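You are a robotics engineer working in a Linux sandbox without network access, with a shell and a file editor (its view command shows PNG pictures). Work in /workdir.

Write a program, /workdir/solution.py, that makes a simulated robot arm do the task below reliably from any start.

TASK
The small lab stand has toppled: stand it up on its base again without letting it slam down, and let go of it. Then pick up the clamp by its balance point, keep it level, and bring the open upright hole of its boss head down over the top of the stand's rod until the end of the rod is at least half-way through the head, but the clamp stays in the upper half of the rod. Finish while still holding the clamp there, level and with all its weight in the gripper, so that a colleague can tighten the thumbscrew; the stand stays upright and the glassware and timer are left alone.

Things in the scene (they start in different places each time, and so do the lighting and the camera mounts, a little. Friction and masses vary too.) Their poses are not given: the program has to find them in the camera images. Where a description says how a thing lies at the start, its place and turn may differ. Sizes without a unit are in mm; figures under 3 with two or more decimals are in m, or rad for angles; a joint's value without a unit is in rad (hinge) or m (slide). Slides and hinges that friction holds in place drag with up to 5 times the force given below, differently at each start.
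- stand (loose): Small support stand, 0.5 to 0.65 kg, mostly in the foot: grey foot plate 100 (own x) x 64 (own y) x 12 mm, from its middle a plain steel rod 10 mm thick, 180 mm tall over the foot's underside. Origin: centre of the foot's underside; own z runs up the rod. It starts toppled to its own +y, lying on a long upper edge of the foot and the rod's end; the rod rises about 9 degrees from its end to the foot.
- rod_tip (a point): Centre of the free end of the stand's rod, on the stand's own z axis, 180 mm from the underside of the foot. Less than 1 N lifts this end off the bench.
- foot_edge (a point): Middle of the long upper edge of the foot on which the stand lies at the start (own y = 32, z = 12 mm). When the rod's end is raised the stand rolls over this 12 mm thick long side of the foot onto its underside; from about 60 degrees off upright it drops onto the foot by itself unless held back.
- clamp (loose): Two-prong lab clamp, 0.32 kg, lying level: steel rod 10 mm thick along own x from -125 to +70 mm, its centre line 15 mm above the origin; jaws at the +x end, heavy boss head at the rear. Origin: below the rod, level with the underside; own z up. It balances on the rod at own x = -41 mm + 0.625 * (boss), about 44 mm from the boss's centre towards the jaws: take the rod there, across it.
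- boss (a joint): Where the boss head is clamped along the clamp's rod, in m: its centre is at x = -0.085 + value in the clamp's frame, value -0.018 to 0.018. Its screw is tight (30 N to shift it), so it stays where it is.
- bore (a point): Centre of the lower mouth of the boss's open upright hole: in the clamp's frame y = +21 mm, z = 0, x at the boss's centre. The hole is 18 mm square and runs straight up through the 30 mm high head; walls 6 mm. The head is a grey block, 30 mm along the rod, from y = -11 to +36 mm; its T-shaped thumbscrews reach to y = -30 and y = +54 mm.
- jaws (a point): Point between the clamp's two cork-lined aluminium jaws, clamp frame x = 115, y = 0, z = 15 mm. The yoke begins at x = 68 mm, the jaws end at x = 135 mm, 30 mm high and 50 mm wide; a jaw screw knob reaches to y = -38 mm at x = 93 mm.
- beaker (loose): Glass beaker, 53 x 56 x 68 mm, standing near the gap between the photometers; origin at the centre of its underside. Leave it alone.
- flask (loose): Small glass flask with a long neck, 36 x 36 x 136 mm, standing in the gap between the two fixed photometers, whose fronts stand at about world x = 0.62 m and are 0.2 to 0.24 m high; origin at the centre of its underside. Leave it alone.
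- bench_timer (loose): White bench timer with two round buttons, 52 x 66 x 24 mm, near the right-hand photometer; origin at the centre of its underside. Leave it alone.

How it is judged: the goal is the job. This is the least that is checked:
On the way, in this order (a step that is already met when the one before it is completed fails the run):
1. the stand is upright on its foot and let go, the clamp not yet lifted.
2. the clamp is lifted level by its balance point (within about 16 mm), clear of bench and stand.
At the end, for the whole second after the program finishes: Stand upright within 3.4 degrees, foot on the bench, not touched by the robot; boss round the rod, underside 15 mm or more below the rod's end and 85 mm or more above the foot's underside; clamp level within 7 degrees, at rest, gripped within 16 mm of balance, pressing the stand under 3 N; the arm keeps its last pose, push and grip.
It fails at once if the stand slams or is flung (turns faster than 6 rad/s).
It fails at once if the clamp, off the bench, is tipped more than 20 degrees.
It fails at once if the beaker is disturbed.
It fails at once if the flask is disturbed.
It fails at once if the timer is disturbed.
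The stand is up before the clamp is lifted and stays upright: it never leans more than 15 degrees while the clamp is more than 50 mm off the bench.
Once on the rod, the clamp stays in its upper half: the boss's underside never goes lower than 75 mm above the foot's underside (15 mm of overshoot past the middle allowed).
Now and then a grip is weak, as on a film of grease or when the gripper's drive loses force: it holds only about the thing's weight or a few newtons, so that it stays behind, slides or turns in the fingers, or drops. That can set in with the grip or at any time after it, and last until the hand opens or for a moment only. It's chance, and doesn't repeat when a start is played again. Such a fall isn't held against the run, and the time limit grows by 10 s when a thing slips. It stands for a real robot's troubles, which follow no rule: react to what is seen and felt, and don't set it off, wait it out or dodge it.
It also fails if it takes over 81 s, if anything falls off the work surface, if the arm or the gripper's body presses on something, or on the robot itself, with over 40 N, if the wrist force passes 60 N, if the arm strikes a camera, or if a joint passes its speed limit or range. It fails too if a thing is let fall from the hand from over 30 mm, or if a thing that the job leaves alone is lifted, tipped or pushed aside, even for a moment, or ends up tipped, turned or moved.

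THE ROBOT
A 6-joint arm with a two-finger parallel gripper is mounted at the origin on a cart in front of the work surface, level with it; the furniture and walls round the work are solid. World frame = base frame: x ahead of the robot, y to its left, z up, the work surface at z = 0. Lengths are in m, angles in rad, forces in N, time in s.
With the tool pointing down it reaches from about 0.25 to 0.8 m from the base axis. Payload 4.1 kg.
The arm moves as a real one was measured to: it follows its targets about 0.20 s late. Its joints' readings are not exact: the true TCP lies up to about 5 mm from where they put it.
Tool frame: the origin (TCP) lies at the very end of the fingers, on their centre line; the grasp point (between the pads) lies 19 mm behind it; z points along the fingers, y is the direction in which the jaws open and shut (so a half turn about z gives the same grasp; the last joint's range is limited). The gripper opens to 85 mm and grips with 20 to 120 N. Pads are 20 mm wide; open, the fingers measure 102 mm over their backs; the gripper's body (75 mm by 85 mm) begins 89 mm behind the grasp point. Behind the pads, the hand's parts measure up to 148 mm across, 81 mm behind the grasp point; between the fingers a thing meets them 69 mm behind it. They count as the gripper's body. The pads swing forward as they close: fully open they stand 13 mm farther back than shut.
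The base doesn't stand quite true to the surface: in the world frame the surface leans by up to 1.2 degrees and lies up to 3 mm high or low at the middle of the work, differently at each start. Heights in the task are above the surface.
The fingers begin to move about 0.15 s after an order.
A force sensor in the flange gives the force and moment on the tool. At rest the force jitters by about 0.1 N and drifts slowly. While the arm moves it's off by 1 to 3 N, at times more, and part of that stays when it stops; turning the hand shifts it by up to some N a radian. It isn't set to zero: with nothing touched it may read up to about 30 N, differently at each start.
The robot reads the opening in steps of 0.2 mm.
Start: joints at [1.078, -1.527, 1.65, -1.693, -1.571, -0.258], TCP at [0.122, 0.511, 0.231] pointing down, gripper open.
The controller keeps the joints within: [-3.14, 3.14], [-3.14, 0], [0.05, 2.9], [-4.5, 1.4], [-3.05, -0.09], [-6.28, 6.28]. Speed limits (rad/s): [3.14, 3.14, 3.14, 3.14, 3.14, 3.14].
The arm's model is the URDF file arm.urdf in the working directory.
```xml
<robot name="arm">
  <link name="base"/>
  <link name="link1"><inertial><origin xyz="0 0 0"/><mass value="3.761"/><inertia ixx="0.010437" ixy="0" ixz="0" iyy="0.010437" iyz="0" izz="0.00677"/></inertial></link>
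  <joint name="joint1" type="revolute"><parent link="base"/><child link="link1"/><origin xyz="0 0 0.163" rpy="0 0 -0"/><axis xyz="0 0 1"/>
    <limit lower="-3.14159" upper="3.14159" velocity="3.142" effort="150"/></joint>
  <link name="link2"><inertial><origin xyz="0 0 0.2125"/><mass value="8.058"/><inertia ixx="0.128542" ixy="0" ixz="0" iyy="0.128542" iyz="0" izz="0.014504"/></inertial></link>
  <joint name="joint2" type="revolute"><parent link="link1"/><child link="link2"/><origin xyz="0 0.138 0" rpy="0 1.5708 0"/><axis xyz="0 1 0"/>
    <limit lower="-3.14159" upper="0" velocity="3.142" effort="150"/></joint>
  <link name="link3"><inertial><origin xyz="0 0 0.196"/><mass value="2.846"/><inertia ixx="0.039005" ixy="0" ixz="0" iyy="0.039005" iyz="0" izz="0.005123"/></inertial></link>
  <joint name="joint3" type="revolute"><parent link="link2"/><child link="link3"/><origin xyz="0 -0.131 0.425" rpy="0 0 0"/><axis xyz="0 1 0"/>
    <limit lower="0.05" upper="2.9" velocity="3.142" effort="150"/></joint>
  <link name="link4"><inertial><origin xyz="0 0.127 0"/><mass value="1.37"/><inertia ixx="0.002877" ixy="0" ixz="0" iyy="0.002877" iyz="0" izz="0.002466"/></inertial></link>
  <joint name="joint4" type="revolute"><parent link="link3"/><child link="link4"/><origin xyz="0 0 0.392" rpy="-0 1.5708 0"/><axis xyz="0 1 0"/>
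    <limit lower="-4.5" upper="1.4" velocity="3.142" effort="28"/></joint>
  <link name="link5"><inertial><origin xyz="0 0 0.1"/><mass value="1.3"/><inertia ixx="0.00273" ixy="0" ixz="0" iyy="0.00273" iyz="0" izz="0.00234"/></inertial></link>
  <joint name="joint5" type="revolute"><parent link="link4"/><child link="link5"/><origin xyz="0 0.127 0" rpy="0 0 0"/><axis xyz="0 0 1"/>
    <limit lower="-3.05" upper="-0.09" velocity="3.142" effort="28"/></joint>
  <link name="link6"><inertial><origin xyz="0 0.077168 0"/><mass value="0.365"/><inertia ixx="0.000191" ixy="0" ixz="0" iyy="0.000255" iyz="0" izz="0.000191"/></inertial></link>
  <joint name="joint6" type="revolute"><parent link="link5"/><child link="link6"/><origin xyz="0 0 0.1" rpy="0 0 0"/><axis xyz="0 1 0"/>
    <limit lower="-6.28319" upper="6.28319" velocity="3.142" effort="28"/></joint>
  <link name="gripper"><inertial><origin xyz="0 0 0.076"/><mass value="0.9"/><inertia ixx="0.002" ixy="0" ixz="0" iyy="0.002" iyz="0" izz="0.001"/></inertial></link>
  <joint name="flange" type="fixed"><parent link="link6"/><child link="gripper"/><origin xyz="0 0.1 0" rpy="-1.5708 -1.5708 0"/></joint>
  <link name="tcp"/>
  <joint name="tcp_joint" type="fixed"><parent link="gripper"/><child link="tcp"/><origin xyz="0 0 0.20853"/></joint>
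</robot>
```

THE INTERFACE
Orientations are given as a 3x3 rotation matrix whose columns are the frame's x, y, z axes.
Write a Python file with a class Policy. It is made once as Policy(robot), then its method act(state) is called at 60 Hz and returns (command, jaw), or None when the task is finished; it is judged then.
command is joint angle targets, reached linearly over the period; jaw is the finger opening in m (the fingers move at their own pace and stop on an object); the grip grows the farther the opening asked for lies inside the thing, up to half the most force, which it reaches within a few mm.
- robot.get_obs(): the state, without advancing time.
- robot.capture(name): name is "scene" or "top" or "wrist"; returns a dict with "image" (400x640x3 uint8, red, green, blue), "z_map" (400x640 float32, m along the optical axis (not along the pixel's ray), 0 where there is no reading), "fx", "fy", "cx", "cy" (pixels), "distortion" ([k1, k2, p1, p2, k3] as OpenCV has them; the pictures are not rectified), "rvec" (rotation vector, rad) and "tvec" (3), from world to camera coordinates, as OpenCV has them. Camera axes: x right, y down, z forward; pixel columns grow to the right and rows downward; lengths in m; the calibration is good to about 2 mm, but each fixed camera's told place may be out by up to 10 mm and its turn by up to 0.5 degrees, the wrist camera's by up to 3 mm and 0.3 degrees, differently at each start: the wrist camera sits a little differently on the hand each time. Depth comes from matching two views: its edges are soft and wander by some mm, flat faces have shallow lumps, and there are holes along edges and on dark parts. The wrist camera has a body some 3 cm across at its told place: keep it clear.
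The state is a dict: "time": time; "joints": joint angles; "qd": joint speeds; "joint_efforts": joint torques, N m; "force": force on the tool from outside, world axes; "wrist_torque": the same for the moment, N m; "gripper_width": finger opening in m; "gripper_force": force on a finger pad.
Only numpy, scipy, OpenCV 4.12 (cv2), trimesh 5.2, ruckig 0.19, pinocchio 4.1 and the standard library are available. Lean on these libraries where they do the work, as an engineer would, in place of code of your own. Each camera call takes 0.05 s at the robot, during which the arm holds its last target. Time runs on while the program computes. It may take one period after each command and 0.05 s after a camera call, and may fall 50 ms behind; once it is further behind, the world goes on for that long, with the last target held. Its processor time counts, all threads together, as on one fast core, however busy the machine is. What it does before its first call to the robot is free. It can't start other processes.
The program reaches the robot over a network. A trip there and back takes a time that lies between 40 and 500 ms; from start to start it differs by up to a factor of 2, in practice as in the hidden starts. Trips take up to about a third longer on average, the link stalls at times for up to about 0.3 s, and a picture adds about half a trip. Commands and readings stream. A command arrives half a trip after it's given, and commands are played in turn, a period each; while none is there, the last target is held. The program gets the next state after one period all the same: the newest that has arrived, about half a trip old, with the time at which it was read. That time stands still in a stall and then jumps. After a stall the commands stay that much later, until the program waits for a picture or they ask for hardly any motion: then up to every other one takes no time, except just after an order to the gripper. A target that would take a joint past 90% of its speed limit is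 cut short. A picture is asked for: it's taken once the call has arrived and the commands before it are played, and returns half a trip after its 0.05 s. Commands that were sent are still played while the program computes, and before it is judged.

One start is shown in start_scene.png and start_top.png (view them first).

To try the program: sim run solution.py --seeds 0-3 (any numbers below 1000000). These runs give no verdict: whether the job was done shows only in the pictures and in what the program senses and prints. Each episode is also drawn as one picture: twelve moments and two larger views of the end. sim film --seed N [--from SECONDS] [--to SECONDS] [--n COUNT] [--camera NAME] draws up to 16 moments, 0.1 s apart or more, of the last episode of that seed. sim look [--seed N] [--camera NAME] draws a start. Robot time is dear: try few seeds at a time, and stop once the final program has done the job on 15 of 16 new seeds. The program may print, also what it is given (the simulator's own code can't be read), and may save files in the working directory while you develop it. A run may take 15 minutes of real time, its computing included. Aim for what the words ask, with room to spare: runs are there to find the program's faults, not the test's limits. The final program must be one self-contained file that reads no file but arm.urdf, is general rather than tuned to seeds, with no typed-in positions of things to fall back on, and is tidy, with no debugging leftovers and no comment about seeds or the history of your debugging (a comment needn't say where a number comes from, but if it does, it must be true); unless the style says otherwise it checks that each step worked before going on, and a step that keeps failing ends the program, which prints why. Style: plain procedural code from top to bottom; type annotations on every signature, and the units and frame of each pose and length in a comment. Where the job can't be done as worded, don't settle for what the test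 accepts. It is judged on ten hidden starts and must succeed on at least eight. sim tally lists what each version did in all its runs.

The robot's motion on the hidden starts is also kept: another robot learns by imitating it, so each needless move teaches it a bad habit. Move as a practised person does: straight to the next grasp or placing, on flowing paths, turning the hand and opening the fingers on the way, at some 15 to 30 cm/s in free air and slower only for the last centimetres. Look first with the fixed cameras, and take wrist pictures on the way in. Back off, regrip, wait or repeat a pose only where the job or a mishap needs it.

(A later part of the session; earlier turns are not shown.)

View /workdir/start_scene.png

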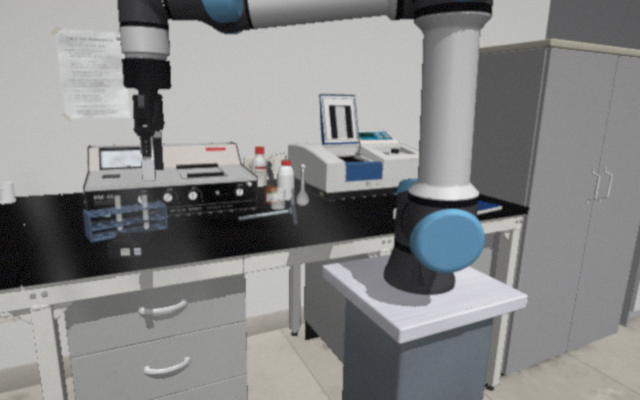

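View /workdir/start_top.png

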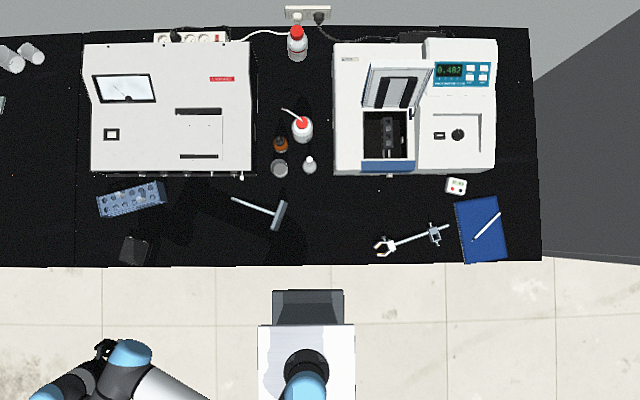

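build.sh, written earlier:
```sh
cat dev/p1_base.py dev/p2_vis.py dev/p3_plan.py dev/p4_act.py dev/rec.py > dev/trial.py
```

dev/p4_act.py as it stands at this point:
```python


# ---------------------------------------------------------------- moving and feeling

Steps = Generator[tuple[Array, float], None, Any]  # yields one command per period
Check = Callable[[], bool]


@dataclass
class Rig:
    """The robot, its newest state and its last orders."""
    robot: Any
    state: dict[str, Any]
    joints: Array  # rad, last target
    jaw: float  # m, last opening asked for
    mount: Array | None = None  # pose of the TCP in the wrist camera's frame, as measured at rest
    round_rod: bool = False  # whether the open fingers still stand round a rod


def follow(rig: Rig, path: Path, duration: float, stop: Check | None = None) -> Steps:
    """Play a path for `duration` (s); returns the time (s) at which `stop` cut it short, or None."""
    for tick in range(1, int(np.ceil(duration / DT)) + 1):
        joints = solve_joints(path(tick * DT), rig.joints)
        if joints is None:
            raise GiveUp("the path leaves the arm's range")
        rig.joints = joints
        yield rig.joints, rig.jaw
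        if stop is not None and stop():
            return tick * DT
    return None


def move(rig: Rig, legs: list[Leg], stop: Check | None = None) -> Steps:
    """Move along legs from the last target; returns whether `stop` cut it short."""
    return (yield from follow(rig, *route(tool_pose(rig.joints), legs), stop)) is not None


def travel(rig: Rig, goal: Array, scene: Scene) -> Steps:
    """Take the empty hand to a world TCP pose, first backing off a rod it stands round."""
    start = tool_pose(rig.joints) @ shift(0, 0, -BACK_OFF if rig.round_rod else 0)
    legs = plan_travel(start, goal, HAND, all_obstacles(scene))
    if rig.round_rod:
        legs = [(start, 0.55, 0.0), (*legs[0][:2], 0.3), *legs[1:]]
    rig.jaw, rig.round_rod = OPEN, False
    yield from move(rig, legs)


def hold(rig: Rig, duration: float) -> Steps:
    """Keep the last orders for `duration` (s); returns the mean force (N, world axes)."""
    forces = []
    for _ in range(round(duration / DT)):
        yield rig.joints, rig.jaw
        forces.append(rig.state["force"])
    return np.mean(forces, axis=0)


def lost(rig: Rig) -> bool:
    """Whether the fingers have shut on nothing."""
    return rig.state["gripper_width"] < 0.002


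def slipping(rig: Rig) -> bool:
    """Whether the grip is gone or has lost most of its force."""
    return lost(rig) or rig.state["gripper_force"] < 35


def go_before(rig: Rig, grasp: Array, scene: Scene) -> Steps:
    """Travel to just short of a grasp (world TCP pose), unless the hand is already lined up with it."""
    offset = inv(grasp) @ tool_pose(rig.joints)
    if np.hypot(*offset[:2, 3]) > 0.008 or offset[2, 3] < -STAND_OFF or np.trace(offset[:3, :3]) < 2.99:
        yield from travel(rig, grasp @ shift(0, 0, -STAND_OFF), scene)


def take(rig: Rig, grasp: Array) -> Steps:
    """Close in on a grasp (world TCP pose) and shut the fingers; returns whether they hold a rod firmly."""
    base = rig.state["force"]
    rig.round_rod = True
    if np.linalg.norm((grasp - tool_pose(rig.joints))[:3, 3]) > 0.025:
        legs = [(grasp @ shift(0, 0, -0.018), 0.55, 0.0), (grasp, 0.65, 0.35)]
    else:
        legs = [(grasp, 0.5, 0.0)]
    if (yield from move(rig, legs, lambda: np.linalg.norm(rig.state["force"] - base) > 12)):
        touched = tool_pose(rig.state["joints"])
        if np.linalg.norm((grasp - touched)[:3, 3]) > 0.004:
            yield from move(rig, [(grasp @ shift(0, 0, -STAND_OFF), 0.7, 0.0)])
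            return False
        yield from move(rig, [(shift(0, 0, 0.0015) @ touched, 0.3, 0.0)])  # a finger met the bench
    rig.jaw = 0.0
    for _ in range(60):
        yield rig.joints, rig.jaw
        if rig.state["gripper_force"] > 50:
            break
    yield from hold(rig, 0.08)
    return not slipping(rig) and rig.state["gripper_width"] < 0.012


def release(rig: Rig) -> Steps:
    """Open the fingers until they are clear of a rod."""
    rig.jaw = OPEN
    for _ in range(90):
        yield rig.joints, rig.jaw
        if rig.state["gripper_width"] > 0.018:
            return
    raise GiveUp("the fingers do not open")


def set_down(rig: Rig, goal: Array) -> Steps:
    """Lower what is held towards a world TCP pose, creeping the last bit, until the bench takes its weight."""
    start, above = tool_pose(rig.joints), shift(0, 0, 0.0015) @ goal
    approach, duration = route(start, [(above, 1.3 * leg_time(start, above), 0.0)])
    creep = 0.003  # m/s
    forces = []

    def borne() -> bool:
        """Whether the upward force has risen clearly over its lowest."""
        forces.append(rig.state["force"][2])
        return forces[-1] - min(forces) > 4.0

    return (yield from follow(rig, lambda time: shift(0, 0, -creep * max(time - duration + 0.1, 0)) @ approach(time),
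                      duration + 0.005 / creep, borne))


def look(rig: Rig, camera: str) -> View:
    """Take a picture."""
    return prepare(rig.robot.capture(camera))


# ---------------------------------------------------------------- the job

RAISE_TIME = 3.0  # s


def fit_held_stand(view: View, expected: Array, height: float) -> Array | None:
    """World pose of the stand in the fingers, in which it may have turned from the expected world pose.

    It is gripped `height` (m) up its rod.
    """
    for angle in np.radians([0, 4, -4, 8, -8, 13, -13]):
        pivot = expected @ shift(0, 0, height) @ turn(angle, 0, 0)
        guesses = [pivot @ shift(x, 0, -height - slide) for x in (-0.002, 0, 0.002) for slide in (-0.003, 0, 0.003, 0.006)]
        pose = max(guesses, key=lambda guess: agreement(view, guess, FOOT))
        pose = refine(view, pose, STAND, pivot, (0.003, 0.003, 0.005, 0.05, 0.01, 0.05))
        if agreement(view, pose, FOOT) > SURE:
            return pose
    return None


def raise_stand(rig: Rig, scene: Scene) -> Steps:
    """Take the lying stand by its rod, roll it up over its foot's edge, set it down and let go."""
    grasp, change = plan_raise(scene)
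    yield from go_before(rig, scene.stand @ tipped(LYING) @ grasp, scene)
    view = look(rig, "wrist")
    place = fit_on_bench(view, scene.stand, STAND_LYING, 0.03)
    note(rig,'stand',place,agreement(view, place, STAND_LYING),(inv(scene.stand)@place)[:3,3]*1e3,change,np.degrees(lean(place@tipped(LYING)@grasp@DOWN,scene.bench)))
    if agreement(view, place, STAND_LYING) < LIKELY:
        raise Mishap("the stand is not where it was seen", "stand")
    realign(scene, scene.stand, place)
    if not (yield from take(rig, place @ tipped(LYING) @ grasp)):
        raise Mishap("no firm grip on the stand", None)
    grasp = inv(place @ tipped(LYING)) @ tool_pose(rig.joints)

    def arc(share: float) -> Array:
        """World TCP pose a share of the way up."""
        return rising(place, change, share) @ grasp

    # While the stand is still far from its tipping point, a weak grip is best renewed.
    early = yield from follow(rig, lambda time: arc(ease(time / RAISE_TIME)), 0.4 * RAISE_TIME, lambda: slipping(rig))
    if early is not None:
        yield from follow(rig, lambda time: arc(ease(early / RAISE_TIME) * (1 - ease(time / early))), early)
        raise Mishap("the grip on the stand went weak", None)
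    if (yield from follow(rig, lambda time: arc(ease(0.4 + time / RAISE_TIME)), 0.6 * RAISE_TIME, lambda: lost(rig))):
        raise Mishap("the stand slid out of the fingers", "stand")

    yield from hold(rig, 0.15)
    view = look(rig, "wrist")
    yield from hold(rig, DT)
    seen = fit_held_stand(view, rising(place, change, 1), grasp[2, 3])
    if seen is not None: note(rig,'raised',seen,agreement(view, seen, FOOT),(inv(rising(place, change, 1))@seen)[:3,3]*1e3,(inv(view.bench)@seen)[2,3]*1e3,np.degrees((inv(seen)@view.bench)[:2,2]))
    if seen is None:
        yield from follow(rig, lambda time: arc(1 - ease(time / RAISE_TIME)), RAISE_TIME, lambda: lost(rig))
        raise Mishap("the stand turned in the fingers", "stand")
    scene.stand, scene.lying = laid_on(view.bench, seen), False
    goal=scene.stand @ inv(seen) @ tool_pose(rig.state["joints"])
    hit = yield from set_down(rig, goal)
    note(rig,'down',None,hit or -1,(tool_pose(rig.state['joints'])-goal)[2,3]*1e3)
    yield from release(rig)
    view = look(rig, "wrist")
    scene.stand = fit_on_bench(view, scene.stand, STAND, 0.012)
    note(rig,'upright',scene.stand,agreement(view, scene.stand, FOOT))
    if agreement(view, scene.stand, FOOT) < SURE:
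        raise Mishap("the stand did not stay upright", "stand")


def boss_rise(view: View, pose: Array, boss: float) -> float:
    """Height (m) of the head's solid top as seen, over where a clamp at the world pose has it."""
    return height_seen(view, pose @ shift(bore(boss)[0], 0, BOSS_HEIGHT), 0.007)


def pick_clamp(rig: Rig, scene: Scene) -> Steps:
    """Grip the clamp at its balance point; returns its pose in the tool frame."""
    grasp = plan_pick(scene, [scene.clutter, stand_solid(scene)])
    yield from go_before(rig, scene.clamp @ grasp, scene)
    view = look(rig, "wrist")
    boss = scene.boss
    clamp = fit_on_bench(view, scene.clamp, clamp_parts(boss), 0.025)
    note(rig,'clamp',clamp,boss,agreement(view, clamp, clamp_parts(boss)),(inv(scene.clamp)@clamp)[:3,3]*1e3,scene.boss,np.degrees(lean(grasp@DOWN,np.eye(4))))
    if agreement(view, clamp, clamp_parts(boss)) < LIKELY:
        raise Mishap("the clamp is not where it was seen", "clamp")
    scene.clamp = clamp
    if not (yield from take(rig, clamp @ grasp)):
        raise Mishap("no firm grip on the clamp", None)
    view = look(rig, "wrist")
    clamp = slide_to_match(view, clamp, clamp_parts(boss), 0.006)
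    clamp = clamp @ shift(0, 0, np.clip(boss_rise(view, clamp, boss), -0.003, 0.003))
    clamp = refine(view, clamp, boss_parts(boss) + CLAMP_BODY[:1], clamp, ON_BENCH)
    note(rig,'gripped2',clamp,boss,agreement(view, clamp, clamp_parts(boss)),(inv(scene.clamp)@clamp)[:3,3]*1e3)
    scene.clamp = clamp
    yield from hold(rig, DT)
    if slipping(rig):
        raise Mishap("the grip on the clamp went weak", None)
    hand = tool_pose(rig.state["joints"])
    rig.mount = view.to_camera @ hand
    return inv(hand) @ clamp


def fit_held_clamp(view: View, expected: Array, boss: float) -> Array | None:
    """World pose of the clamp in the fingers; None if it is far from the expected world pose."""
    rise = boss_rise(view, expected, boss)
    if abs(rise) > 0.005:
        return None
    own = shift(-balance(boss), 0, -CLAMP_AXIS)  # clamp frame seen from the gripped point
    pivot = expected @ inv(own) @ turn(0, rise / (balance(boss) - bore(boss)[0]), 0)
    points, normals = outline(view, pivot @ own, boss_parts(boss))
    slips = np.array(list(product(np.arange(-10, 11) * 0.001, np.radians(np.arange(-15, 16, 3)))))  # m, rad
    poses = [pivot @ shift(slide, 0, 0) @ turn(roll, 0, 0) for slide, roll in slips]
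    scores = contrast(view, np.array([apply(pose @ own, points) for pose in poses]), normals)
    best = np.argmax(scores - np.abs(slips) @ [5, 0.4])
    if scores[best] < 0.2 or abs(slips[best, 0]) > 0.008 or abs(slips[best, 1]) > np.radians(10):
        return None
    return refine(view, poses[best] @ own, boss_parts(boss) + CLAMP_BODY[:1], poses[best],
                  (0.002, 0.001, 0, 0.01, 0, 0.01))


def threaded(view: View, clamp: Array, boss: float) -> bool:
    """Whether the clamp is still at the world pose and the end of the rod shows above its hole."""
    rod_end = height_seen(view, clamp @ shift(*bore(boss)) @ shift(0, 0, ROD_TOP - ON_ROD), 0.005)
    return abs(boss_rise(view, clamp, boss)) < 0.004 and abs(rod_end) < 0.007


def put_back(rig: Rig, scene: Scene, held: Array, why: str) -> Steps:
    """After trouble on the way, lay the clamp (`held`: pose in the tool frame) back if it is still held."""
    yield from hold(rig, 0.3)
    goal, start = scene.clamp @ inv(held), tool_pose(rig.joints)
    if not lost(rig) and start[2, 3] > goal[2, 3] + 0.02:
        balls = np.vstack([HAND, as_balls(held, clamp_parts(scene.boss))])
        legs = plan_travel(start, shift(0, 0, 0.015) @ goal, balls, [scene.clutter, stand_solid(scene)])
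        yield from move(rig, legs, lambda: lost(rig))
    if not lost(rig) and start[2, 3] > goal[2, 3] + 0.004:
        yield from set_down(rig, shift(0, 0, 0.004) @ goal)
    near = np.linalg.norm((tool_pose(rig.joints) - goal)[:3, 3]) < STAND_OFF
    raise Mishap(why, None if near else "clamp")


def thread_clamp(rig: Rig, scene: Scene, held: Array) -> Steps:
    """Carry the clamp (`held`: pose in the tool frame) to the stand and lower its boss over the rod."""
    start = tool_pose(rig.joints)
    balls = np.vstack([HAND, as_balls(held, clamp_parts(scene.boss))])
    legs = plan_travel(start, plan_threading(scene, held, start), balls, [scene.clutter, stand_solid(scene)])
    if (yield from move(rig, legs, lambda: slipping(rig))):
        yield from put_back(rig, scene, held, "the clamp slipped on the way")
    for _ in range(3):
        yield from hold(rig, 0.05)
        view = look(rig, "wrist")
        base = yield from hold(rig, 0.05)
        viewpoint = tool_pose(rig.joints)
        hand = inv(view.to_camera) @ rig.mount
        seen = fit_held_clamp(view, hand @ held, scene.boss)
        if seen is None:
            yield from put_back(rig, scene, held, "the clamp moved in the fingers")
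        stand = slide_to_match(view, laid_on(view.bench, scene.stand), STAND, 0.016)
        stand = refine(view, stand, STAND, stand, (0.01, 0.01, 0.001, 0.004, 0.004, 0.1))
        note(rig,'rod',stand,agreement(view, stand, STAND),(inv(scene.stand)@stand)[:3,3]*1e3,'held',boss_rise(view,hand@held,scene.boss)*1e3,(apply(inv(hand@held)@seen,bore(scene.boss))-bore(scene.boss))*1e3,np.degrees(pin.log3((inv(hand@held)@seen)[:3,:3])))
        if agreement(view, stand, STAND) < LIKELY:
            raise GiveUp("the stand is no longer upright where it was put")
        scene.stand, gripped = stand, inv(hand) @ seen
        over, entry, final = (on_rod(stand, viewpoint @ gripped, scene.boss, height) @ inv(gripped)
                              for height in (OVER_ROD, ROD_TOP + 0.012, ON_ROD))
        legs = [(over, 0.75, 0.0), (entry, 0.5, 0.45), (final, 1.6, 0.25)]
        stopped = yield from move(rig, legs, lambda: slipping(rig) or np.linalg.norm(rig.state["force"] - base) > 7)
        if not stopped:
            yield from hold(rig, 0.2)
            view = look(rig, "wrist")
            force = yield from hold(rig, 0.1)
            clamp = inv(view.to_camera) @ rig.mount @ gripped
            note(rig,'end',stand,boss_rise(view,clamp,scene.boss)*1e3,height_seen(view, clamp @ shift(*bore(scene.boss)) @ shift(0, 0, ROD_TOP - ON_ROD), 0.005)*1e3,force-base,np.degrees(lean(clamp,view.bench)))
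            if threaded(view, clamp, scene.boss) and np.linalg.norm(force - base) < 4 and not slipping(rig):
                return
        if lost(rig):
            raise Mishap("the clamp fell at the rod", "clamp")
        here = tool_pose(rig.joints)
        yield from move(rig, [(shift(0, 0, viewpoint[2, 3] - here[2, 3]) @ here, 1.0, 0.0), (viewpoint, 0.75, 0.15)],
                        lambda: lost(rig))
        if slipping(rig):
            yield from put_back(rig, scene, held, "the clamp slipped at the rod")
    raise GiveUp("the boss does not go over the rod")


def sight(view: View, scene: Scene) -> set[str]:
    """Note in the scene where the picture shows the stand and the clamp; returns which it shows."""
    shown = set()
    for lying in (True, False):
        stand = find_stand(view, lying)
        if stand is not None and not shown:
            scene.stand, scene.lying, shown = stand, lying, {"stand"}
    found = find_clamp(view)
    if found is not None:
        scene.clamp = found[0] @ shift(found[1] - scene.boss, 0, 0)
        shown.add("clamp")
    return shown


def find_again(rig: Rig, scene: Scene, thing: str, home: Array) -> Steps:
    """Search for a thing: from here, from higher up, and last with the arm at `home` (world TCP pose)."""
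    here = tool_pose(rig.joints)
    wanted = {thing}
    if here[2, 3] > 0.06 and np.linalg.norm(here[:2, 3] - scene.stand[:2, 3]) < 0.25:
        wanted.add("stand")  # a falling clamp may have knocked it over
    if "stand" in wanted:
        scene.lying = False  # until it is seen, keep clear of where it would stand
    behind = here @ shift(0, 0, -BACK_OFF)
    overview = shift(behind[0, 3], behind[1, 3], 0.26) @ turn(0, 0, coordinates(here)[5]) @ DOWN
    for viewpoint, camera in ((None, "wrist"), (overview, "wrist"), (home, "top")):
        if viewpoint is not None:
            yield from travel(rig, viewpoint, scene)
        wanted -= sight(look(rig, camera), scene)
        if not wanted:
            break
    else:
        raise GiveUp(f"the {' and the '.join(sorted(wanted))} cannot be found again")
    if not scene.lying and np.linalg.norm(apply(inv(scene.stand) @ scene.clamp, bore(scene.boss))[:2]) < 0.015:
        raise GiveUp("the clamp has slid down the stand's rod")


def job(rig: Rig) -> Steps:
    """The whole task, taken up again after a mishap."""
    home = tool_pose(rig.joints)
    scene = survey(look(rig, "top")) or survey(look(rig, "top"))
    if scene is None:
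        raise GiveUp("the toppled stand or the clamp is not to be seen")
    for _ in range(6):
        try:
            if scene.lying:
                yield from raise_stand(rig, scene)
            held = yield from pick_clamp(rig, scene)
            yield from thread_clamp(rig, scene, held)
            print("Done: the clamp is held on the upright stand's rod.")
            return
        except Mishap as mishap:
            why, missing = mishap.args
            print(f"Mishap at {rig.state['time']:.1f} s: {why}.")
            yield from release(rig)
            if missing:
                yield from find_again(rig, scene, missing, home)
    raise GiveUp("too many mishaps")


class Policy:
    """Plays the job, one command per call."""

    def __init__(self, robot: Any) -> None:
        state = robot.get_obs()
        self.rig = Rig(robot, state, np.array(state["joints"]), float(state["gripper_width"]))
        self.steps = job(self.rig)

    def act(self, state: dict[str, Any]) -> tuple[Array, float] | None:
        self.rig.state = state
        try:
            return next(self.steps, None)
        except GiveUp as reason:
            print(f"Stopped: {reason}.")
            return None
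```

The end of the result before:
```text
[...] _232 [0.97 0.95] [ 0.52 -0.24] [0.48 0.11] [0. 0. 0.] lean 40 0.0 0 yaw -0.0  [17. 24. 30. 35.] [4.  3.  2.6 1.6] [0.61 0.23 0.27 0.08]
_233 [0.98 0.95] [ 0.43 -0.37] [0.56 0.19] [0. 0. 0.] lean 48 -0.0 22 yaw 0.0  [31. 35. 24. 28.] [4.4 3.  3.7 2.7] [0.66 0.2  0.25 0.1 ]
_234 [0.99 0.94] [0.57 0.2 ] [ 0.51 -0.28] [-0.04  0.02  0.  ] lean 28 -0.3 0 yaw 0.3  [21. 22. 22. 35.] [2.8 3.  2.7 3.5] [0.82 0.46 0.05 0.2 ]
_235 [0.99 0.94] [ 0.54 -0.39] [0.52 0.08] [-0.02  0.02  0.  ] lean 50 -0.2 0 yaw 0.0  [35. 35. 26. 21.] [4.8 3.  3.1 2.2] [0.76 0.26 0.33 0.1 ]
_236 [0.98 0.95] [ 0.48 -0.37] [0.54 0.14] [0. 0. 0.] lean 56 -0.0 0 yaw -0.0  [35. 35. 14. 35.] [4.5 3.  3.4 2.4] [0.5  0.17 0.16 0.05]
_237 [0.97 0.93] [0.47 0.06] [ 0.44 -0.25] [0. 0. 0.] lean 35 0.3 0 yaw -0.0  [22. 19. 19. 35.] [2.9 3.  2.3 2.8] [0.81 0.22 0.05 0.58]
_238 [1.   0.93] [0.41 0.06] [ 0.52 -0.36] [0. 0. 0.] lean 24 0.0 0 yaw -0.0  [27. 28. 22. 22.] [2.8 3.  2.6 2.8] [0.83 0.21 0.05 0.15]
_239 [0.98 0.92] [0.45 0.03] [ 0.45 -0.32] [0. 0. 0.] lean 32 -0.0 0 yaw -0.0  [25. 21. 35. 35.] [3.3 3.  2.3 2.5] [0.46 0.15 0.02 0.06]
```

```bash
cd /workdir; python - <<'E'
exec(open('dev/ed.py').read())
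sub('dev/p4_act.py',[('''    return (yield from follow(rig, lambda time: shift(0, 0, -creep * max(time - duration + 0.1, 0)) @ approach(time),
                      duration + 0.005 / creep, borne))''','''    yield from follow(rig, lambda time: shift(0, 0, -creep * max(time - duration + 0.1, 0)) @ approach(time),
                      duration + 0.005 / creep, borne)'''),
('''    goal=scene.stand @ inv(seen) @ tool_pose(rig.state["joints"])
    hit = yield from set_down(rig, goal)
''','''    goal = scene.stand @ inv(seen) @ tool_pose(rig.state["joints"])
    yield from set_down(rig, goal)
'''),("hit or -1,","")])
E
cat >> dev/build.sh <<'E'
cat dev/p1_base.py dev/p2_vis.py dev/p3_plan.py dev/p4_act.py | grep -v "note(rig" > solution.py
E
sh dev/build.sh; cat -n solution.py | sed -n 1,560p | cut -c3-; awk 'length>120{print FILENAME":"FNR}' solution.py
```

```bash
cd /workdir; sleep 1; cat -n solution.py | sed -n '470,$p' | cut -c3-
```

```text
   1	"""Stand the toppled lab stand up, then hold the clamp's boss round its rod.
   2	
   3	Lengths are in m, angles in rad, forces in N and times in s. A pose is a 4x4 matrix that maps
   4	a thing's own frame to the world frame, unless its comment names another frame.
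   5	"""
   6	from dataclasses import dataclass
   7	from itertools import product
   8	from typing import Any, Callable, Generator, NamedTuple
   9	
  10	import cv2
  11	import numpy as np
  12	import pinocchio as pin
  13	from scipy import fft
  14	from scipy.spatial import cKDTree
  15	
  16	Array = np.ndarray
  17	cv2.setNumThreads(1)
  18	
  19	DT = 1 / 60  # s, control period
  20	
  21	
  22	class GiveUp(Exception):
  23	    """The job cannot go on; the message says why."""
  24	
  25	
  26	class Mishap(Exception):
  27	    """A step went wrong but may be tried again. Arguments: why, and the thing to search for, if any."""
  28	
  29	
  30	# ---------------------------------------------------------------- geometry
  31	
  32	def shift(x: float, y: float, z: float) -> Array:
  33	    """Pose that only translates (m, in the frame it is applied in)."""
  34	    pose = np.eye(4)
  35	    pose[:3, 3] = x, y, z
  36	    return pose
  37	
  38	
  39	def turn(x: float, y: float, z: float) -> Array:
  40	    """Pose that only rotates, by a rotation vector (rad, in the frame it is applied in)."""
  41	    pose = np.eye(4)
  42	    pose[:3, :3] = pin.exp3(np.array([x, y, z], float))
  43	    return pose
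  44	
  45	
  46	def apply(pose: Array, points: Array) -> Array:
  47	    """Points (..., 3) (m) taken from the pose's own frame to its parent frame."""
  48	    return points @ pose[:3, :3].T + pose[:3, 3]
  49	
  50	
  51	def inv(pose: Array) -> Array:
  52	    """The parent frame's pose in the pose's own frame."""
  53	    return np.linalg.inv(pose)
  54	
  55	
  56	def lean(pose: Array, bench: Array) -> float:
  57	    """Angle (rad) between a world pose's z axis and the bench's normal."""
  58	    return float(np.arccos(np.clip(pose[:3, 2] @ bench[:3, 2], -1, 1)))
  59	
  60	
  61	def laid_on(bench: Array, pose: Array) -> Array:
  62	    """The world pose that lies flat on the bench under `pose`, with the same heading."""
  63	    local = inv(bench) @ pose
  64	    yaw = np.arctan2(local[1, 0], local[0, 0])
  65	    return bench @ shift(local[0, 3], local[1, 3], 0) @ turn(0, 0, yaw)
  66	
  67	
  68	def box(x0: float, x1: float, y0: float, y1: float, z0: float, z1: float) -> Array:
  69	    """Corners (m, own frame) of a box between the given bounds."""
  70	    return np.array([[x, y, z] for x in (x0, x1) for y in (y0, y1) for z in (z0, z1)])
  71	
  72	
  73	def rounded(corners: Array, radius: float) -> Array:
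  74	    """Corners (m, own frame) of a box once its edges are rounded to `radius` (m)."""
  75	    sides = np.sign(corners - corners.mean(0))
  76	    ways = np.vstack([np.eye(3), (1 - np.eye(3)) / np.sqrt(2)])
  77	    return np.vstack([corners + radius * sides * (way - 1) for way in ways])
  78	
  79	
  80	def rod(start: float, end: float) -> Array:
  81	    """Corners (m, own frame) of a 10 mm rod on the z axis from `start` to `end`."""
  82	    ring = np.linspace(0, 2 * np.pi, 16, endpoint=False)
  83	    return np.array([[0.005 * np.cos(a), 0.005 * np.sin(a), z] for z in (start, end) for a in ring])
  84	
  85	
  86	# ---------------------------------------------------------------- the stand and the clamp
  87	
  88	ROD_TOP = 0.180  # m, stand frame z
  89	FOOT_HALF = 0.032  # m, stand frame y
  90	FOOT_THICK = 0.012  # m, stand frame z
  91	LYING = np.pi / 2 + np.arctan2(FOOT_HALF - 0.005, ROD_TOP - FOOT_THICK)  # rad off upright
  92	FOOT = [rounded(box(-0.05, 0.05, -FOOT_HALF, FOOT_HALF, 0, FOOT_THICK), 0.0035)]  # m, stand frame
  93	STAND = FOOT + [rod(FOOT_THICK, ROD_TOP)]
  94	
  95	CLAMP_AXIS = 0.015  # m, clamp frame z of the rod's centre line
  96	BOSS_HEIGHT = 0.030  # m
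  97	BOSS_RANGE = 0.018  # m, either way along the clamp's rod
  98	
  99	
 100	def tipped(angle: float) -> Array:
 101	    """Pose of the stand rolled `angle` (rad) towards its +y, in the frame of its upright place."""
 102	    if angle <= np.pi / 2:
 103	        return shift(0, FOOT_HALF, 0) @ turn(-angle, 0, 0) @ shift(0, -FOOT_HALF, 0)
 104	    return shift(0, FOOT_HALF + FOOT_THICK, 0) @ turn(-angle, 0, 0) @ shift(0, -FOOT_HALF, -FOOT_THICK)
 105	
 106	
 107	CLAMP_BODY = [  # m, clamp frame: rod, yoke, jaw screw's knob and the two bent jaws
 108	    apply(shift(0, 0, CLAMP_AXIS) @ turn(0, np.pi / 2, 0), rod(-0.125, 0.070)),
 109	    box(0.068, 0.088, -0.016, 0.016, 0, 0.030), box(0.086, 0.100, -0.038, -0.030, 0.008, 0.022),
 110	    *(np.array([[x, side * (y + half), z] for x, y in ends for half in (-0.004, 0.003) for z in (0, 0.030)])
 111	      for side in (-1, 1) for ends in ([(0.085, 0.014), (0.110, 0.022)], [(0.110, 0.022), (0.134, 0.012)]))]
 112	
 113	
 114	def boss_parts(boss: float) -> list[Array]:
 115	    """The head and its thumbscrews (m, clamp frame) with the boss set to `boss` (m)."""
 116	    x = -0.085 + boss
 117	    return [rounded(box(x - 0.015, x + 0.015, -0.011, 0.036, 0, BOSS_HEIGHT), 0.003),
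 118	            box(x - 0.0025, x + 0.0025, -0.030, 0.054, 0.0125, 0.0175)]
 119	
 120	
 121	def clamp_parts(boss: float) -> list[Array]:
 122	    """Convex parts (m, clamp frame) of the clamp with its boss set to `boss` (m)."""
 123	    return CLAMP_BODY + boss_parts(boss)
 124	
 125	
 126	def balance(boss: float) -> float:
 127	    """Clamp frame x (m) of the balance point."""
 128	    return -0.041 + 0.625 * boss
 129	
 130	
 131	def bore(boss: float) -> Array:
 132	    """Centre of the hole's lower mouth (m, clamp frame)."""
 133	    return np.array([-0.085 + boss, 0.021, 0.0])
 134	
 135	
 136	# ---------------------------------------------------------------- seeing
 137	
 138	class View(NamedTuple):
 139	    """One picture, prepared for fitting."""
 140	    shot: dict[str, Any]  # as robot.capture gives it
 141	    to_camera: Array  # pose of the world in the camera frame
 142	    cloud: Array  # (n, 3) m, world frame
 143	    light: Array  # (n,) whether each point of the cloud is lighter than the bench
 144	    bench: Array  # world pose of the bench's surface, z along its normal
 145	    bright: Array  # 0 on the bare bench, 1 on things lighter than it
 146	    nearest: Array  # m, least depth round each pixel
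 147	
 148	
 149	def project(view: View, points: Array) -> Array:
 150	    """Pixels (..., 2) of world points (m)."""
 151	    shot = view.shot
 152	    local = apply(view.to_camera, points)
 153	    plane = local[..., :2] / np.maximum(local[..., 2:], 0.02)
 154	    r2 = np.minimum((plane ** 2).sum(-1, keepdims=True), 2.0)
 155	    k1, k2 = shot["distortion"][:2]
 156	    return plane * (1 + k1 * r2 + k2 * r2 ** 2) * [shot["fx"], shot["fy"]] + [shot["cx"], shot["cy"]]
 157	
 158	
 159	def sample(image: Array, pixels: Array) -> Array:
 160	    """Interpolated values at pixels (n, m, 2); 0 outside the picture."""
 161	    return cv2.remap(image, pixels.astype(np.float32), None, cv2.INTER_LINEAR)
 162	
 163	
 164	def fit_bench(points: Array) -> Array:
 165	    """World pose of the plane through most of the points (m, world frame)."""
 166	    design = np.c_[points[:, :2], np.ones(len(points))]
 167	    plane = np.array([0, 0, np.median(points[:, 2])])
 168	    for band in (0.015, 0.008, 0.004, 0.003):
 169	        near = np.abs(points[:, 2] - design @ plane) < band
 170	        plane = np.linalg.lstsq(design[near], points[near, 2], rcond=None)[0]
 171	    return shift(0, 0, plane[2]) @ turn(plane[1], -plane[0], 0)
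 172	
 173	
 174	def prepare(shot: dict[str, Any]) -> View:
 175	    """Point cloud, bench plane and contrast maps of a picture."""
 176	    to_camera = shift(*shot["tvec"]) @ turn(*shot["rvec"])
 177	    depth = shot["z_map"]
 178	    grey = cv2.cvtColor(shot["image"], cv2.COLOR_RGB2GRAY)
 179	    rows, cols = 2 * np.array(np.nonzero(depth[::2, ::2]))
 180	    matrix = np.array([[shot["fx"], 0, shot["cx"]], [0, shot["fy"], shot["cy"]], [0, 0, 1]])
 181	    rays = cv2.undistortPoints(np.c_[cols, rows].astype(np.float32)[:, None], matrix, shot["distortion"])[:, 0]
 182	    cloud = apply(inv(to_camera), np.c_[rays, np.ones(len(rays))] * depth[rows, cols, None])
 183	    low = (np.abs(cloud[:, 2]) < 0.035) & (cloud[:, 0] > 0.25) & (np.abs(cloud[:, 1]) < 0.6)
 184	    if low.sum() < 300:
 185	        raise GiveUp("the bench is not in the picture")
 186	    shade = grey[rows, cols]
 187	    bare = low & (shade < 1.6 * np.percentile(shade[low], 40) + 10)
 188	    bench = fit_bench(cloud[bare])
 189	    dark = np.percentile(shade[bare], 75)
 190	    # Glare lifts the bench's shade in patches wider than the stand or the clamp.
 191	    width = min(int(0.09 * shot["fx"] / np.median(depth[rows, cols][bare])), 130) | 1  # pixels
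 192	    backdrop = np.maximum(cv2.morphologyEx(grey, cv2.MORPH_OPEN, np.ones((width, width), np.uint8)), dark)
 193	    bright = np.clip((grey - 1.1 * backdrop - 6) / (0.6 * backdrop + 30), 0, 1).astype(np.float32)
 194	    nearest = cv2.erode(np.where(depth > 0, depth, 9).astype(np.float32), np.ones((7, 7), np.uint8))
 195	    light = shot["image"][rows, cols].max(1) > 1.4 * backdrop[rows, cols].clip(0, 2 * dark) + 20
 196	    return View(shot, to_camera, cloud, light, bench, bright, nearest)
 197	
 198	
 199	def outline(view: View, pose: Array, parts: list[Array]) -> tuple[Array, Array]:
 200	    """Points (m, own frame) on the unhidden outline of a thing, and their outward image normals."""
 201	    hulls, points, normals, owner = [], [], [], []
 202	    for index, part in enumerate(parts):
 203	        pixels = project(view, apply(pose, part))
 204	        order = cv2.convexHull(pixels.astype(np.float32), returnPoints=False)[:, 0]
 205	        sides = np.roll(pixels[order], -1, 0) - pixels[order]
 206	        lengths = np.linalg.norm(sides, axis=1)
 207	        outward = sides[:, ::-1] * [1, -1] / np.maximum(lengths, 1e-9)[:, None]
 208	        hulls.append((outward, (outward * pixels[order]).sum(1)))
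 209	        ends = np.r_[0, np.cumsum(lengths)]
 210	        along = np.arange(0.5, ends[-1], max(1.5, ends[-1] / 120))
 211	        side = np.searchsorted(ends, along) - 1
 212	        share = ((along - ends[side]) / lengths[side])[:, None]
 213	        points.append(part[order[side]] * (1 - share) + part[np.roll(order, -1)[side]] * share)
 214	        normals.append(outward[side])
 215	        owner.append(np.full(len(side), index))
 216	    points, normals, owner = np.vstack(points), np.vstack(normals), np.concatenate(owner)
 217	    world = apply(pose, points)
 218	    pixels = project(view, world)
 219	    keep = np.all((pixels > 4) & (pixels < np.array(view.bright.shape[::-1]) - 5), axis=1)
 220	    for index, (outward, offset) in enumerate(hulls):
 221	        keep &= (owner == index) | ((pixels @ outward.T - offset).max(1) > 1.0)
 222	    keep &= sample(view.nearest, pixels[None])[0] > apply(view.to_camera, world)[:, 2] - 0.05
 223	    return points[keep], normals[keep]
 224	
 225	
 226	def contrast(view: View, world: Array, normals: Array) -> Array:
 227	    """How well outline points (k, n, 3) (m, world frame) part light from dark, up to 1 for each k."""
 228	    if not len(normals):
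 229	        return np.zeros(len(world))
 230	    pixels = project(view, world)
 231	    return (sample(view.bright, pixels - 1.5 * normals) - sample(view.bright, pixels + 1.5 * normals)).mean(1)
 232	
 233	
 234	def agreement(view: View, pose: Array, parts: list[Array]) -> float:
 235	    """How well a thing at a world pose explains the picture, up to 1; 0 if little of it shows."""
 236	    points, normals = outline(view, pose, parts)
 237	    if len(points) < 80:
 238	        return 0.0
 239	    return float(contrast(view, apply(pose, points)[None], normals)[0])
 240	
 241	
 242	def slide_to_match(view: View, pose: Array, parts: list[Array], reach: float) -> Array:
 243	    """The world pose slid along the bench by up to `reach` (m) to where it best fits the picture."""
 244	    points, normals = outline(view, pose, parts)
 245	    steps = np.linspace(-reach, reach, 2 * int(reach / 0.002) + 1)
 246	    moves = np.stack(np.meshgrid(steps, steps), -1).reshape(-1, 2) @ view.bench[:3, :2].T
 247	    scores = contrast(view, apply(pose, points[::3]) + moves[:, None], normals[::3])
 248	    return shift(*moves[np.argmax(scores)]) @ pose
 249	
 250	
 251	def nudge(step: Array) -> Array:
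 252	    """Pose of a small motion: three shifts (m) and a rotation vector (rad)."""
 253	    return shift(*step[:3]) @ turn(*step[3:])
 254	
 255	
 256	def refine(view: View, pose: Array, parts: list[Array], frame: Array, spread: tuple[float, ...]) -> Array:
 257	    """World pose that lays a thing's outline on the picture's edges.
 258	
 259	    `spread` says how far it may be off along (m) and about (rad) the axes of the world pose `frame`.
 260	    """
 261	    own = inv(frame) @ pose
 262	    scale = np.array(spread)
 263	    moved = np.zeros(6)  # in units of the spread
 264	    for reach in (6, 4, 3, 2, 2):  # pixels
 265	        points, normals = outline(view, pose, parts)
 266	        if len(points) < 20:
 267	            break
 268	        pixels = project(view, apply(pose, points))
 269	        offsets = np.arange(-reach - 0.5, reach + 0.6, 0.5)
 270	        profile = sample(view.bright, pixels[:, None] + offsets[:, None] * normals[:, None])
 271	        drop = np.maximum(profile[:, :-2] - profile[:, 2:], 0)
 272	        offsets = offsets[1:-1]
 273	        peak = offsets[np.argmax(drop * (1 - 0.4 * np.abs(offsets) / reach), axis=1)]
 274	        drop = drop * (np.abs(offsets - peak[:, None]) <= 1)
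 275	        error = drop @ offsets / (drop.sum(1) + 1e-6)
 276	        slopes = [((project(view, apply(frame @ nudge((moved + 0.01 * axis) * scale) @ own, points)) - pixels)
 277	                   * normals).sum(1) / 0.01 for axis in np.eye(6)]
 278	        jacobian = np.c_[np.transpose(slopes), np.ones(len(points))]  # last column: blur widens outlines
 279	        prior = np.diag([1.0] * 6 + [4.0])
 280	        step = np.zeros(7)
 281	        for _ in range(4):
 282	            weight = (drop.max(1) > 0.15) / (1 + ((error - jacobian @ step) / (0.25 * reach)) ** 2)
 283	            step = np.linalg.solve(jacobian.T * weight @ jacobian + prior,
 284	                                   jacobian.T * weight @ error - np.r_[moved, 0])
 285	        moved += step[:6]
 286	        pose = frame @ nudge(moved * scale) @ own
 287	    return pose
 288	
 289	
 290	ON_BENCH = (0.01, 0.01, 0, 0, 0, 0.1)  # spread (m, rad) of a thing resting on the bench, z up
 291	CELL = 0.004  # m, grid of the bench map
 292	MAP_SHAPE = (320, 144)  # cells along y and x
 293	HEADINGS = np.radians(np.arange(0, 360, 5))
 294	STAND_LYING = [apply(tipped(LYING), part) for part in STAND]  # m, frame of its upright place
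 295	
 296	
 297	def stencils(shapes: list[list[Array]], centre: Array) -> Array:
 298	    """Per heading, the spectrum of a filter for what all shapes (m, own frame) cover round `centre`."""
 299	    filters = []
 300	    for heading in HEADINGS:
 301	        covers = np.zeros((len(shapes), *MAP_SHAPE), np.uint8)
 302	        for cover, parts in zip(covers, shapes):
 303	            for part in parts:
 304	                cells = apply(turn(0, 0, heading), part - centre)[:, :2] / CELL + 50
 305	                cv2.fillConvexPoly(cover, cv2.convexHull(np.round(cells).astype(np.int32)), 1)
 306	        inside = covers.min(0)
 307	        ring = cv2.dilate(covers.max(0), np.ones((7, 7), np.uint8)) - covers.max(0)
 308	        filters.append(np.roll(inside / inside.sum() - ring / ring.sum(), (-50, -50), (0, 1)))
 309	    return np.conj(fft.rfft2(np.array(filters, np.float32)))
 310	
 311	
 312	STAND_CENTRE = np.array([0, 0.12, 0])  # m, frame of its upright place
 313	STAND_STENCILS = stencils([STAND_LYING], STAND_CENTRE)
 314	FOOT_STENCILS = stencils([FOOT], np.zeros(3))
 315	CLAMP_STENCILS = stencils([clamp_parts(-0.01), clamp_parts(0.01)], np.zeros(3))
 316	
 317	
 318	def search(view: View, filters: Array) -> list[Array]:
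 319	    """Likeliest world poses, flat on the bench within the arm's reach, for a set of stencils."""
 320	    xs = 0.22 + CELL * np.arange(MAP_SHAPE[1])  # m, bench frame
 321	    ys = CELL * (np.arange(MAP_SHAPE[0]) - MAP_SHAPE[0] / 2)
 322	    grid = np.stack([*np.meshgrid(xs, ys), np.full(MAP_SHAPE, CLAMP_AXIS)], -1)
 323	    chart = sample(view.bright, project(view, apply(view.bench, grid)))
 324	    scores = fft.irfft2(fft.rfft2(chart) * filters, MAP_SHAPE)
 325	    poses = []
 326	    for _ in range(4):
 327	        heading, row, col = np.unravel_index(np.argmax(scores), scores.shape)
 328	        poses.append(view.bench @ shift(xs[col], ys[row], 0) @ turn(0, 0, HEADINGS[heading]))
 329	        alike = np.arange(heading - 4, heading + 5) % len(HEADINGS)
 330	        scores[alike, max(row - 10, 0):row + 11, max(col - 10, 0):col + 11] = -1
 331	    return poses
 332	
 333	
 334	def fit_on_bench(view: View, guess: Array, parts: list[Array], reach: float) -> Array:
 335	    """World pose of a thing resting on the bench within `reach` (m) of the guessed world pose."""
 336	    pose = slide_to_match(view, laid_on(view.bench, guess), parts, reach)
 337	    return refine(view, pose, parts, pose, ON_BENCH)
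 338	
 339	
 340	def fit_boss(view: View, pose: Array) -> float:
 341	    """Setting (m) of the boss on a clamp at the given world pose."""
 342	    settings = np.linspace(-BOSS_RANGE - 0.003, BOSS_RANGE + 0.003, 85)
 343	    points, normals = outline(view, pose, boss_parts(0))
 344	    scores = contrast(view, apply(pose, points + settings[:, None, None] * [1, 0, 0]), normals)
 345	    return float(settings[np.argmax(np.convolve(scores, np.ones(5), "same"))])
 346	
 347	
 348	def fit_clamp(view: View, guess: Array, reach: float) -> tuple[Array, float]:
 349	    """World pose and boss setting (m) of the clamp lying within `reach` (m) of the guessed pose."""
 350	    pose = fit_on_bench(view, guess, CLAMP_BODY, reach)
 351	    pose = refine(view, pose, clamp_parts(fit_boss(view, pose)), pose, ON_BENCH)
 352	    return pose, fit_boss(view, pose)
 353	
 354	
 355	SURE = 0.62  # agreement above which a thing counts as seen
 356	LIKELY = 0.48  # likewise, where it is already expected
 357	
 358	
 359	def find_stand(view: View, lying: bool) -> Array | None:
 360	    """World pose of the stand's upright place, if it is seen lying or standing as asked."""
 361	    parts, filters, centre = (STAND_LYING, STAND_STENCILS, STAND_CENTRE) if lying else (STAND, FOOT_STENCILS, np.zeros(3))
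 362	    fits = [fit_on_bench(view, guess @ shift(*-centre), parts, 0.012) for guess in search(view, filters)]
 363	    best = max(fits, key=lambda pose: agreement(view, pose, parts))
 364	    return best if agreement(view, best, parts) > SURE + 0.08 else None
 365	
 366	
 367	def find_clamp(view: View) -> tuple[Array, float] | None:
 368	    """World pose and boss setting (m) of the clamp, if it is seen lying on the bench."""
 369	    fits = [fit_clamp(view, guess, 0.012) for guess in search(view, CLAMP_STENCILS)]
 370	    pose, boss = max(fits, key=lambda fit: agreement(view, fit[0], clamp_parts(fit[1])))
 371	    return (pose, boss) if agreement(view, pose, clamp_parts(boss)) > SURE else None
 372	
 373	
 374	def height_seen(view: View, frame: Array, radius: float) -> float:
 375	    """Median z (m) of what the picture shows within `radius` (m) of a world pose's z axis, near its origin."""
 376	    points = apply(inv(frame), view.cloud)
 377	    near = (np.hypot(points[:, 0], points[:, 1]) < radius) & (np.abs(points[:, 2]) < 0.03)
 378	    return float(np.median(points[near, 2])) if near.sum() >= 5 else -np.inf
 379	
 380	
 381	# ---------------------------------------------------------------- the arm and its room
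 382	
 383	MODEL = pin.buildModelFromUrdf("arm.urdf")
 384	DATA = MODEL.createData()
 385	TCP = MODEL.getFrameId("tcp")
 386	DOWN = turn(np.pi, 0, 0)  # tool pointing down, its x along the parent's x
 387	OPEN = 0.024  # m, finger opening round a rod
 388	
 389	CAMERA = np.array([0.078, 0.022, -0.189])  # m, tool frame
 390	
 391	# Balls (x, y, z, radius; m, tool frame) that cover the hand at that opening, its camera and the wrist.
 392	HAND = np.array([[0, side * y, z, r] for side in (-1, 1) for y, z, r in
 393	                 [(0.014, -0.012, 0.011), (0.016, -0.032, 0.013), (0.022, -0.055, 0.018),
 394	                  (0.034, -0.080, 0.022), (0.040, -0.110, 0.028)]]
 395	                + [[*CAMERA, 0.032], [0, 0, -0.140, 0.050], [0, 0, -0.180, 0.050],
 396	                   [0, 0, -0.225, 0.045], [0, 0, -0.270, 0.050], [0, 0, -0.310, 0.062]])
 397	
 398	
 399	def tool_pose(joints: Array) -> Array:
 400	    """World pose of the TCP."""
 401	    pin.framesForwardKinematics(MODEL, DATA, joints)
 402	    return DATA.oMf[TCP].homogeneous
 403	
 404	
 405	def solve_joints(pose: Array, joints: Array) -> Array | None:
 406	    """Joint angles near `joints` for a world pose of the TCP; None if it is out of range."""
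 407	    for _ in range(40):
 408	        error = pin.log6(inv(tool_pose(joints)) @ pose).vector
 409	        if np.abs(error).max() < 1e-5:
 410	            inside = (joints > MODEL.lowerPositionLimit + 0.05) & (joints < MODEL.upperPositionLimit - 0.05)
 411	            return joints if inside.all() else None
 412	        jacobian = pin.computeFrameJacobian(MODEL, DATA, joints, TCP)
 413	        step = np.linalg.solve(jacobian.T @ jacobian + 1e-6 * np.eye(6), jacobian.T @ error)
 414	        joints = joints + step / max(1.0, np.abs(step).max() / 0.4)
 415	    return None
 416	
 417	
 418	def filled(parts: list[Array]) -> Array:
 419	    """Points (m, own frame) some 10 mm apart throughout the parts' bounding boxes."""
 420	    grids = [np.meshgrid(*[np.linspace(low, high, int((high - low) / 0.012) + 2)
 421	                           for low, high in zip(part.min(0), part.max(0))]) for part in parts]
 422	    return np.vstack([np.stack(grid, -1).reshape(-1, 3) for grid in grids])
 423	
 424	
 425	def solid(pose: Array, parts: list[Array]) -> cKDTree:
 426	    """A thing at a world pose, as an obstacle."""
 427	    return cKDTree(apply(pose, filled(parts)))
 428	
 429	
 430	def as_balls(pose: Array, parts: list[Array]) -> Array:
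 431	    """Small balls (x, y, z, radius; m) that cover a thing, in the frame its pose is given in."""
 432	    points = apply(pose, filled(parts))[::3]
 433	    return np.c_[points, np.full(len(points), 0.004)]
 434	
 435	
 436	def gaps(poses: list[Array], balls: Array, obstacles: list[cKDTree]) -> Array:
 437	    """Per world pose, the least gap (m, up to 0.035) between balls (m, own frame) and obstacles."""
 438	    centres = np.array([apply(pose, balls[:, :3]) for pose in poses])
 439	    reach = 0.035 + balls[:, 3].max()
 440	    distance = np.full(centres.shape[:2], np.inf)
 441	    for tree in obstacles:
 442	        distance = np.minimum(distance, tree.query(centres, distance_upper_bound=reach)[0])
 443	    return np.minimum((distance - balls[:, 3]).min(1), 0.035)
 444	
 445	
 446	def posture(pose: Array) -> Array | None:
 447	    """Elbow-up joint angles for a world TCP pose; None if it is out of range."""
 448	    azimuth = np.arctan2(pose[1, 3], pose[0, 3])
 449	    yaw = np.arctan2(pose[1, 0], pose[0, 0])
 450	    spin = (azimuth - yaw + np.pi) % (2 * np.pi) - np.pi
 451	    return solve_joints(pose, np.array([azimuth - 0.3, -1.3, 1.7, -2.0, -1.57, spin - 0.3]))
 452	
 453	
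 454	def arm_gap(pose: Array, obstacles: list[cKDTree]) -> float:
 455	    """Least gap (m) from hand and wrist to obstacles, the bench and the arm itself, at a world TCP pose.
 456	
 457	    A nearly stretched elbow counts as a small gap too.
 458	    """
 459	    joints = posture(pose)
 460	    if joints is None:
 461	        return -1.0
 462	    shoulder, elbow, wrist1, wrist2 = (DATA.oMi[i].translation.copy() for i in (2, 3, 4, 5))
 463	    hand = np.c_[apply(pose, HAND[:, :3]), HAND[:, 3]]
 464	    wrist = np.array([[*wrist1, 0.055], [*wrist2, 0.055]])
 465	    outer = np.vstack([hand, wrist])
 466	    upper_arm = np.linspace(shoulder, apply(DATA.oMi[2].homogeneous, np.array([0, 0, 0.425])), 14)
 467	    trunk = cKDTree(np.vstack([upper_arm, np.linspace([0, 0, 0], [0, 0, 0.17], 6)]))
 468	    forearm = cKDTree(np.linspace(elbow, wrist1, 14))
 469	    return min(gaps([np.eye(4)], outer, obstacles)[0], 0.06 * (joints[2] - 0.45), (outer[10:, 2] - outer[10:, 3]).min(),
 470	               (trunk.query(outer[:, :3])[0] - outer[:, 3]).min() - 0.065,
 471	               (forearm.query(hand[:-3, :3])[0] - hand[:-3, 3]).min() - 0.045)
 472	
 473	
 474	@dataclass
 475	class Scene:
 476	    """What is known of the bench; all in the world frame (m)."""
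 477	    bench: Array  # pose of the surface
 478	    free: cKDTree  # x, y of bare bench
 479	    clutter: cKDTree  # everything on the bench but the stand and the clamp
 480	    stand: Array  # pose of the stand, or of its upright place while it lies
 481	    clamp: Array  # pose of the clamp
 482	    boss: float  # setting of the boss
 483	    lying: bool = True  # whether the stand is down
 484	
 485	
 486	def survey(view: View) -> Scene | None:
 487	    """Find the toppled stand, the clamp and everything else in a picture from above."""
 488	    stand, found = find_stand(view, lying=True), find_clamp(view)
 489	    if stand is None or found is None:
 490	        return None
 491	    clamp, boss = found
 492	    points = apply(inv(view.bench), view.cloud)
 493	    near = (points[:, 0] > 0.3) & (points[:, 0] < 0.85) & (np.abs(points[:, 1]) < 0.75) & (points[:, 2] < 0.5)
 494	    known = np.vstack([apply(stand @ tipped(LYING), filled(STAND)), apply(clamp, filled(clamp_parts(boss)))])
 495	    other = cKDTree(known[:, :2]).query(view.cloud[:, :2], distance_upper_bound=0.02)[0] > 0.02
 496	    taken = other & ((points[:, 2] > 0.016) | view.light & (points[:, 2] > -0.01))
 497	    cells = np.round(points[near & taken] / 0.01).astype(int)
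 498	    heights = np.zeros((90, 160), np.uint8)  # 10 mm cells, bench frame
 499	    np.maximum.at(heights, (cells[:, 0], cells[:, 1] + 80), np.maximum(cells[:, 2], 0) + 1)
 500	    small, large = np.ones((3, 3), np.uint8), np.ones((7, 7), np.uint8)
 501	    heights[(heights < 3) & (cv2.morphologyEx(heights, cv2.MORPH_OPEN, small) == 0)] = 0  # specks
 502	    # Depth sees through glass and smooths thin things down, so each cell takes the height of the
 503	    # tallest near it, and all but the flattest things are enlarged, to at least a beaker's height.
 504	    heights = np.where(heights > 0, cv2.dilate(heights, large), 0)
 505	    heights = np.where(heights > 1, heights, 0)  # glare
 506	    heights = np.maximum(heights, cv2.dilate(np.where(heights > 3, np.maximum(heights + 2, 8), 0), small))
 507	    columns = (np.argwhere(np.arange(54) < heights[..., None]) - [0, 80, 0]) * 0.01
 508	    free = view.cloud[near & (points[:, 2] > -0.01) & (points[:, 2] < 0.016), :2]
 509	    return Scene(view.bench, cKDTree(free), cKDTree(apply(view.bench, columns)), stand, clamp, boss)
 510	
 511	
 512	def stand_solid(scene: Scene) -> cKDTree:
 513	    """The stand as an obstacle, lying or standing."""
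 514	    return solid(scene.stand @ tipped(LYING if scene.lying else 0), STAND)
 515	
 516	
 517	def all_obstacles(scene: Scene) -> list[cKDTree]:
 518	    """Everything that the empty hand has to keep clear of."""
 519	    return [scene.clutter, stand_solid(scene), solid(scene.clamp, clamp_parts(scene.boss))]
 520	
 521	
 522	def realign(scene: Scene, old: Array, new: Array) -> None:
 523	    """Move the whole scene by the offset between two sightings (world poses) of one thing."""
 524	    offset = new[:3, 3] - old[:3, 3]
 525	    scene.bench, scene.stand, scene.clamp = (shift(*offset) @ p for p in (scene.bench, scene.stand, scene.clamp))
 526	    scene.free = cKDTree(scene.free.data + offset[:2])
 527	    scene.clutter = cKDTree(scene.clutter.data + offset)
 528	
 529	
 530	# ---------------------------------------------------------------- paths
 531	
 532	Path = Callable[[float], Array]  # time (s) -> world pose of the TCP
 533	Leg = tuple[Array, float, float]  # goal (world TCP pose), duration (s), overlap with the leg before (s)
 534	
 535	SPEED = 0.20  # m/s, mean over a leg in free air
 536	TILT_RATE = 0.6  # rad/s, likewise
 537	YAW_RATE = 1.15  # rad/s, likewise
 538	
 539	
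 540	def ease(share: float) -> float:
 541	    """Progress from 0 to 1 that gathers speed smoothly, cruises and slows down again."""
 542	    ramp = 0.35
 543	    s = min(max(share, 0.0), 1.0)
 544	    if s > 0.5:
 545	        return 1 - ease(1 - s)
 546	    run_up = min(s, ramp)
 547	    return (s - run_up / 2 - ramp / (2 * np.pi) * np.sin(np.pi * run_up / ramp)) / (1 - ramp)
 548	
 549	
 550	def coordinates(pose: Array) -> Array:
 551	    """x, y, z (m) and roll, pitch, yaw (rad, off pointing down) of a world TCP pose."""
 552	    return np.r_[pose[:3, 3], pin.rpy.matrixToRpy((pose @ DOWN)[:3, :3])]
 553	
 554	
 555	def pose_at(values: Array) -> Array:
 556	    """World TCP pose with the given coordinates (see `coordinates`)."""
 557	    pose = shift(*values[:3])
 558	    pose[:3, :3] = pin.rpy.rpyToMatrix(values[3:])
 559	    return pose @ DOWN
 560	
solution.py:361
solution.py:660
solution.py:920
```

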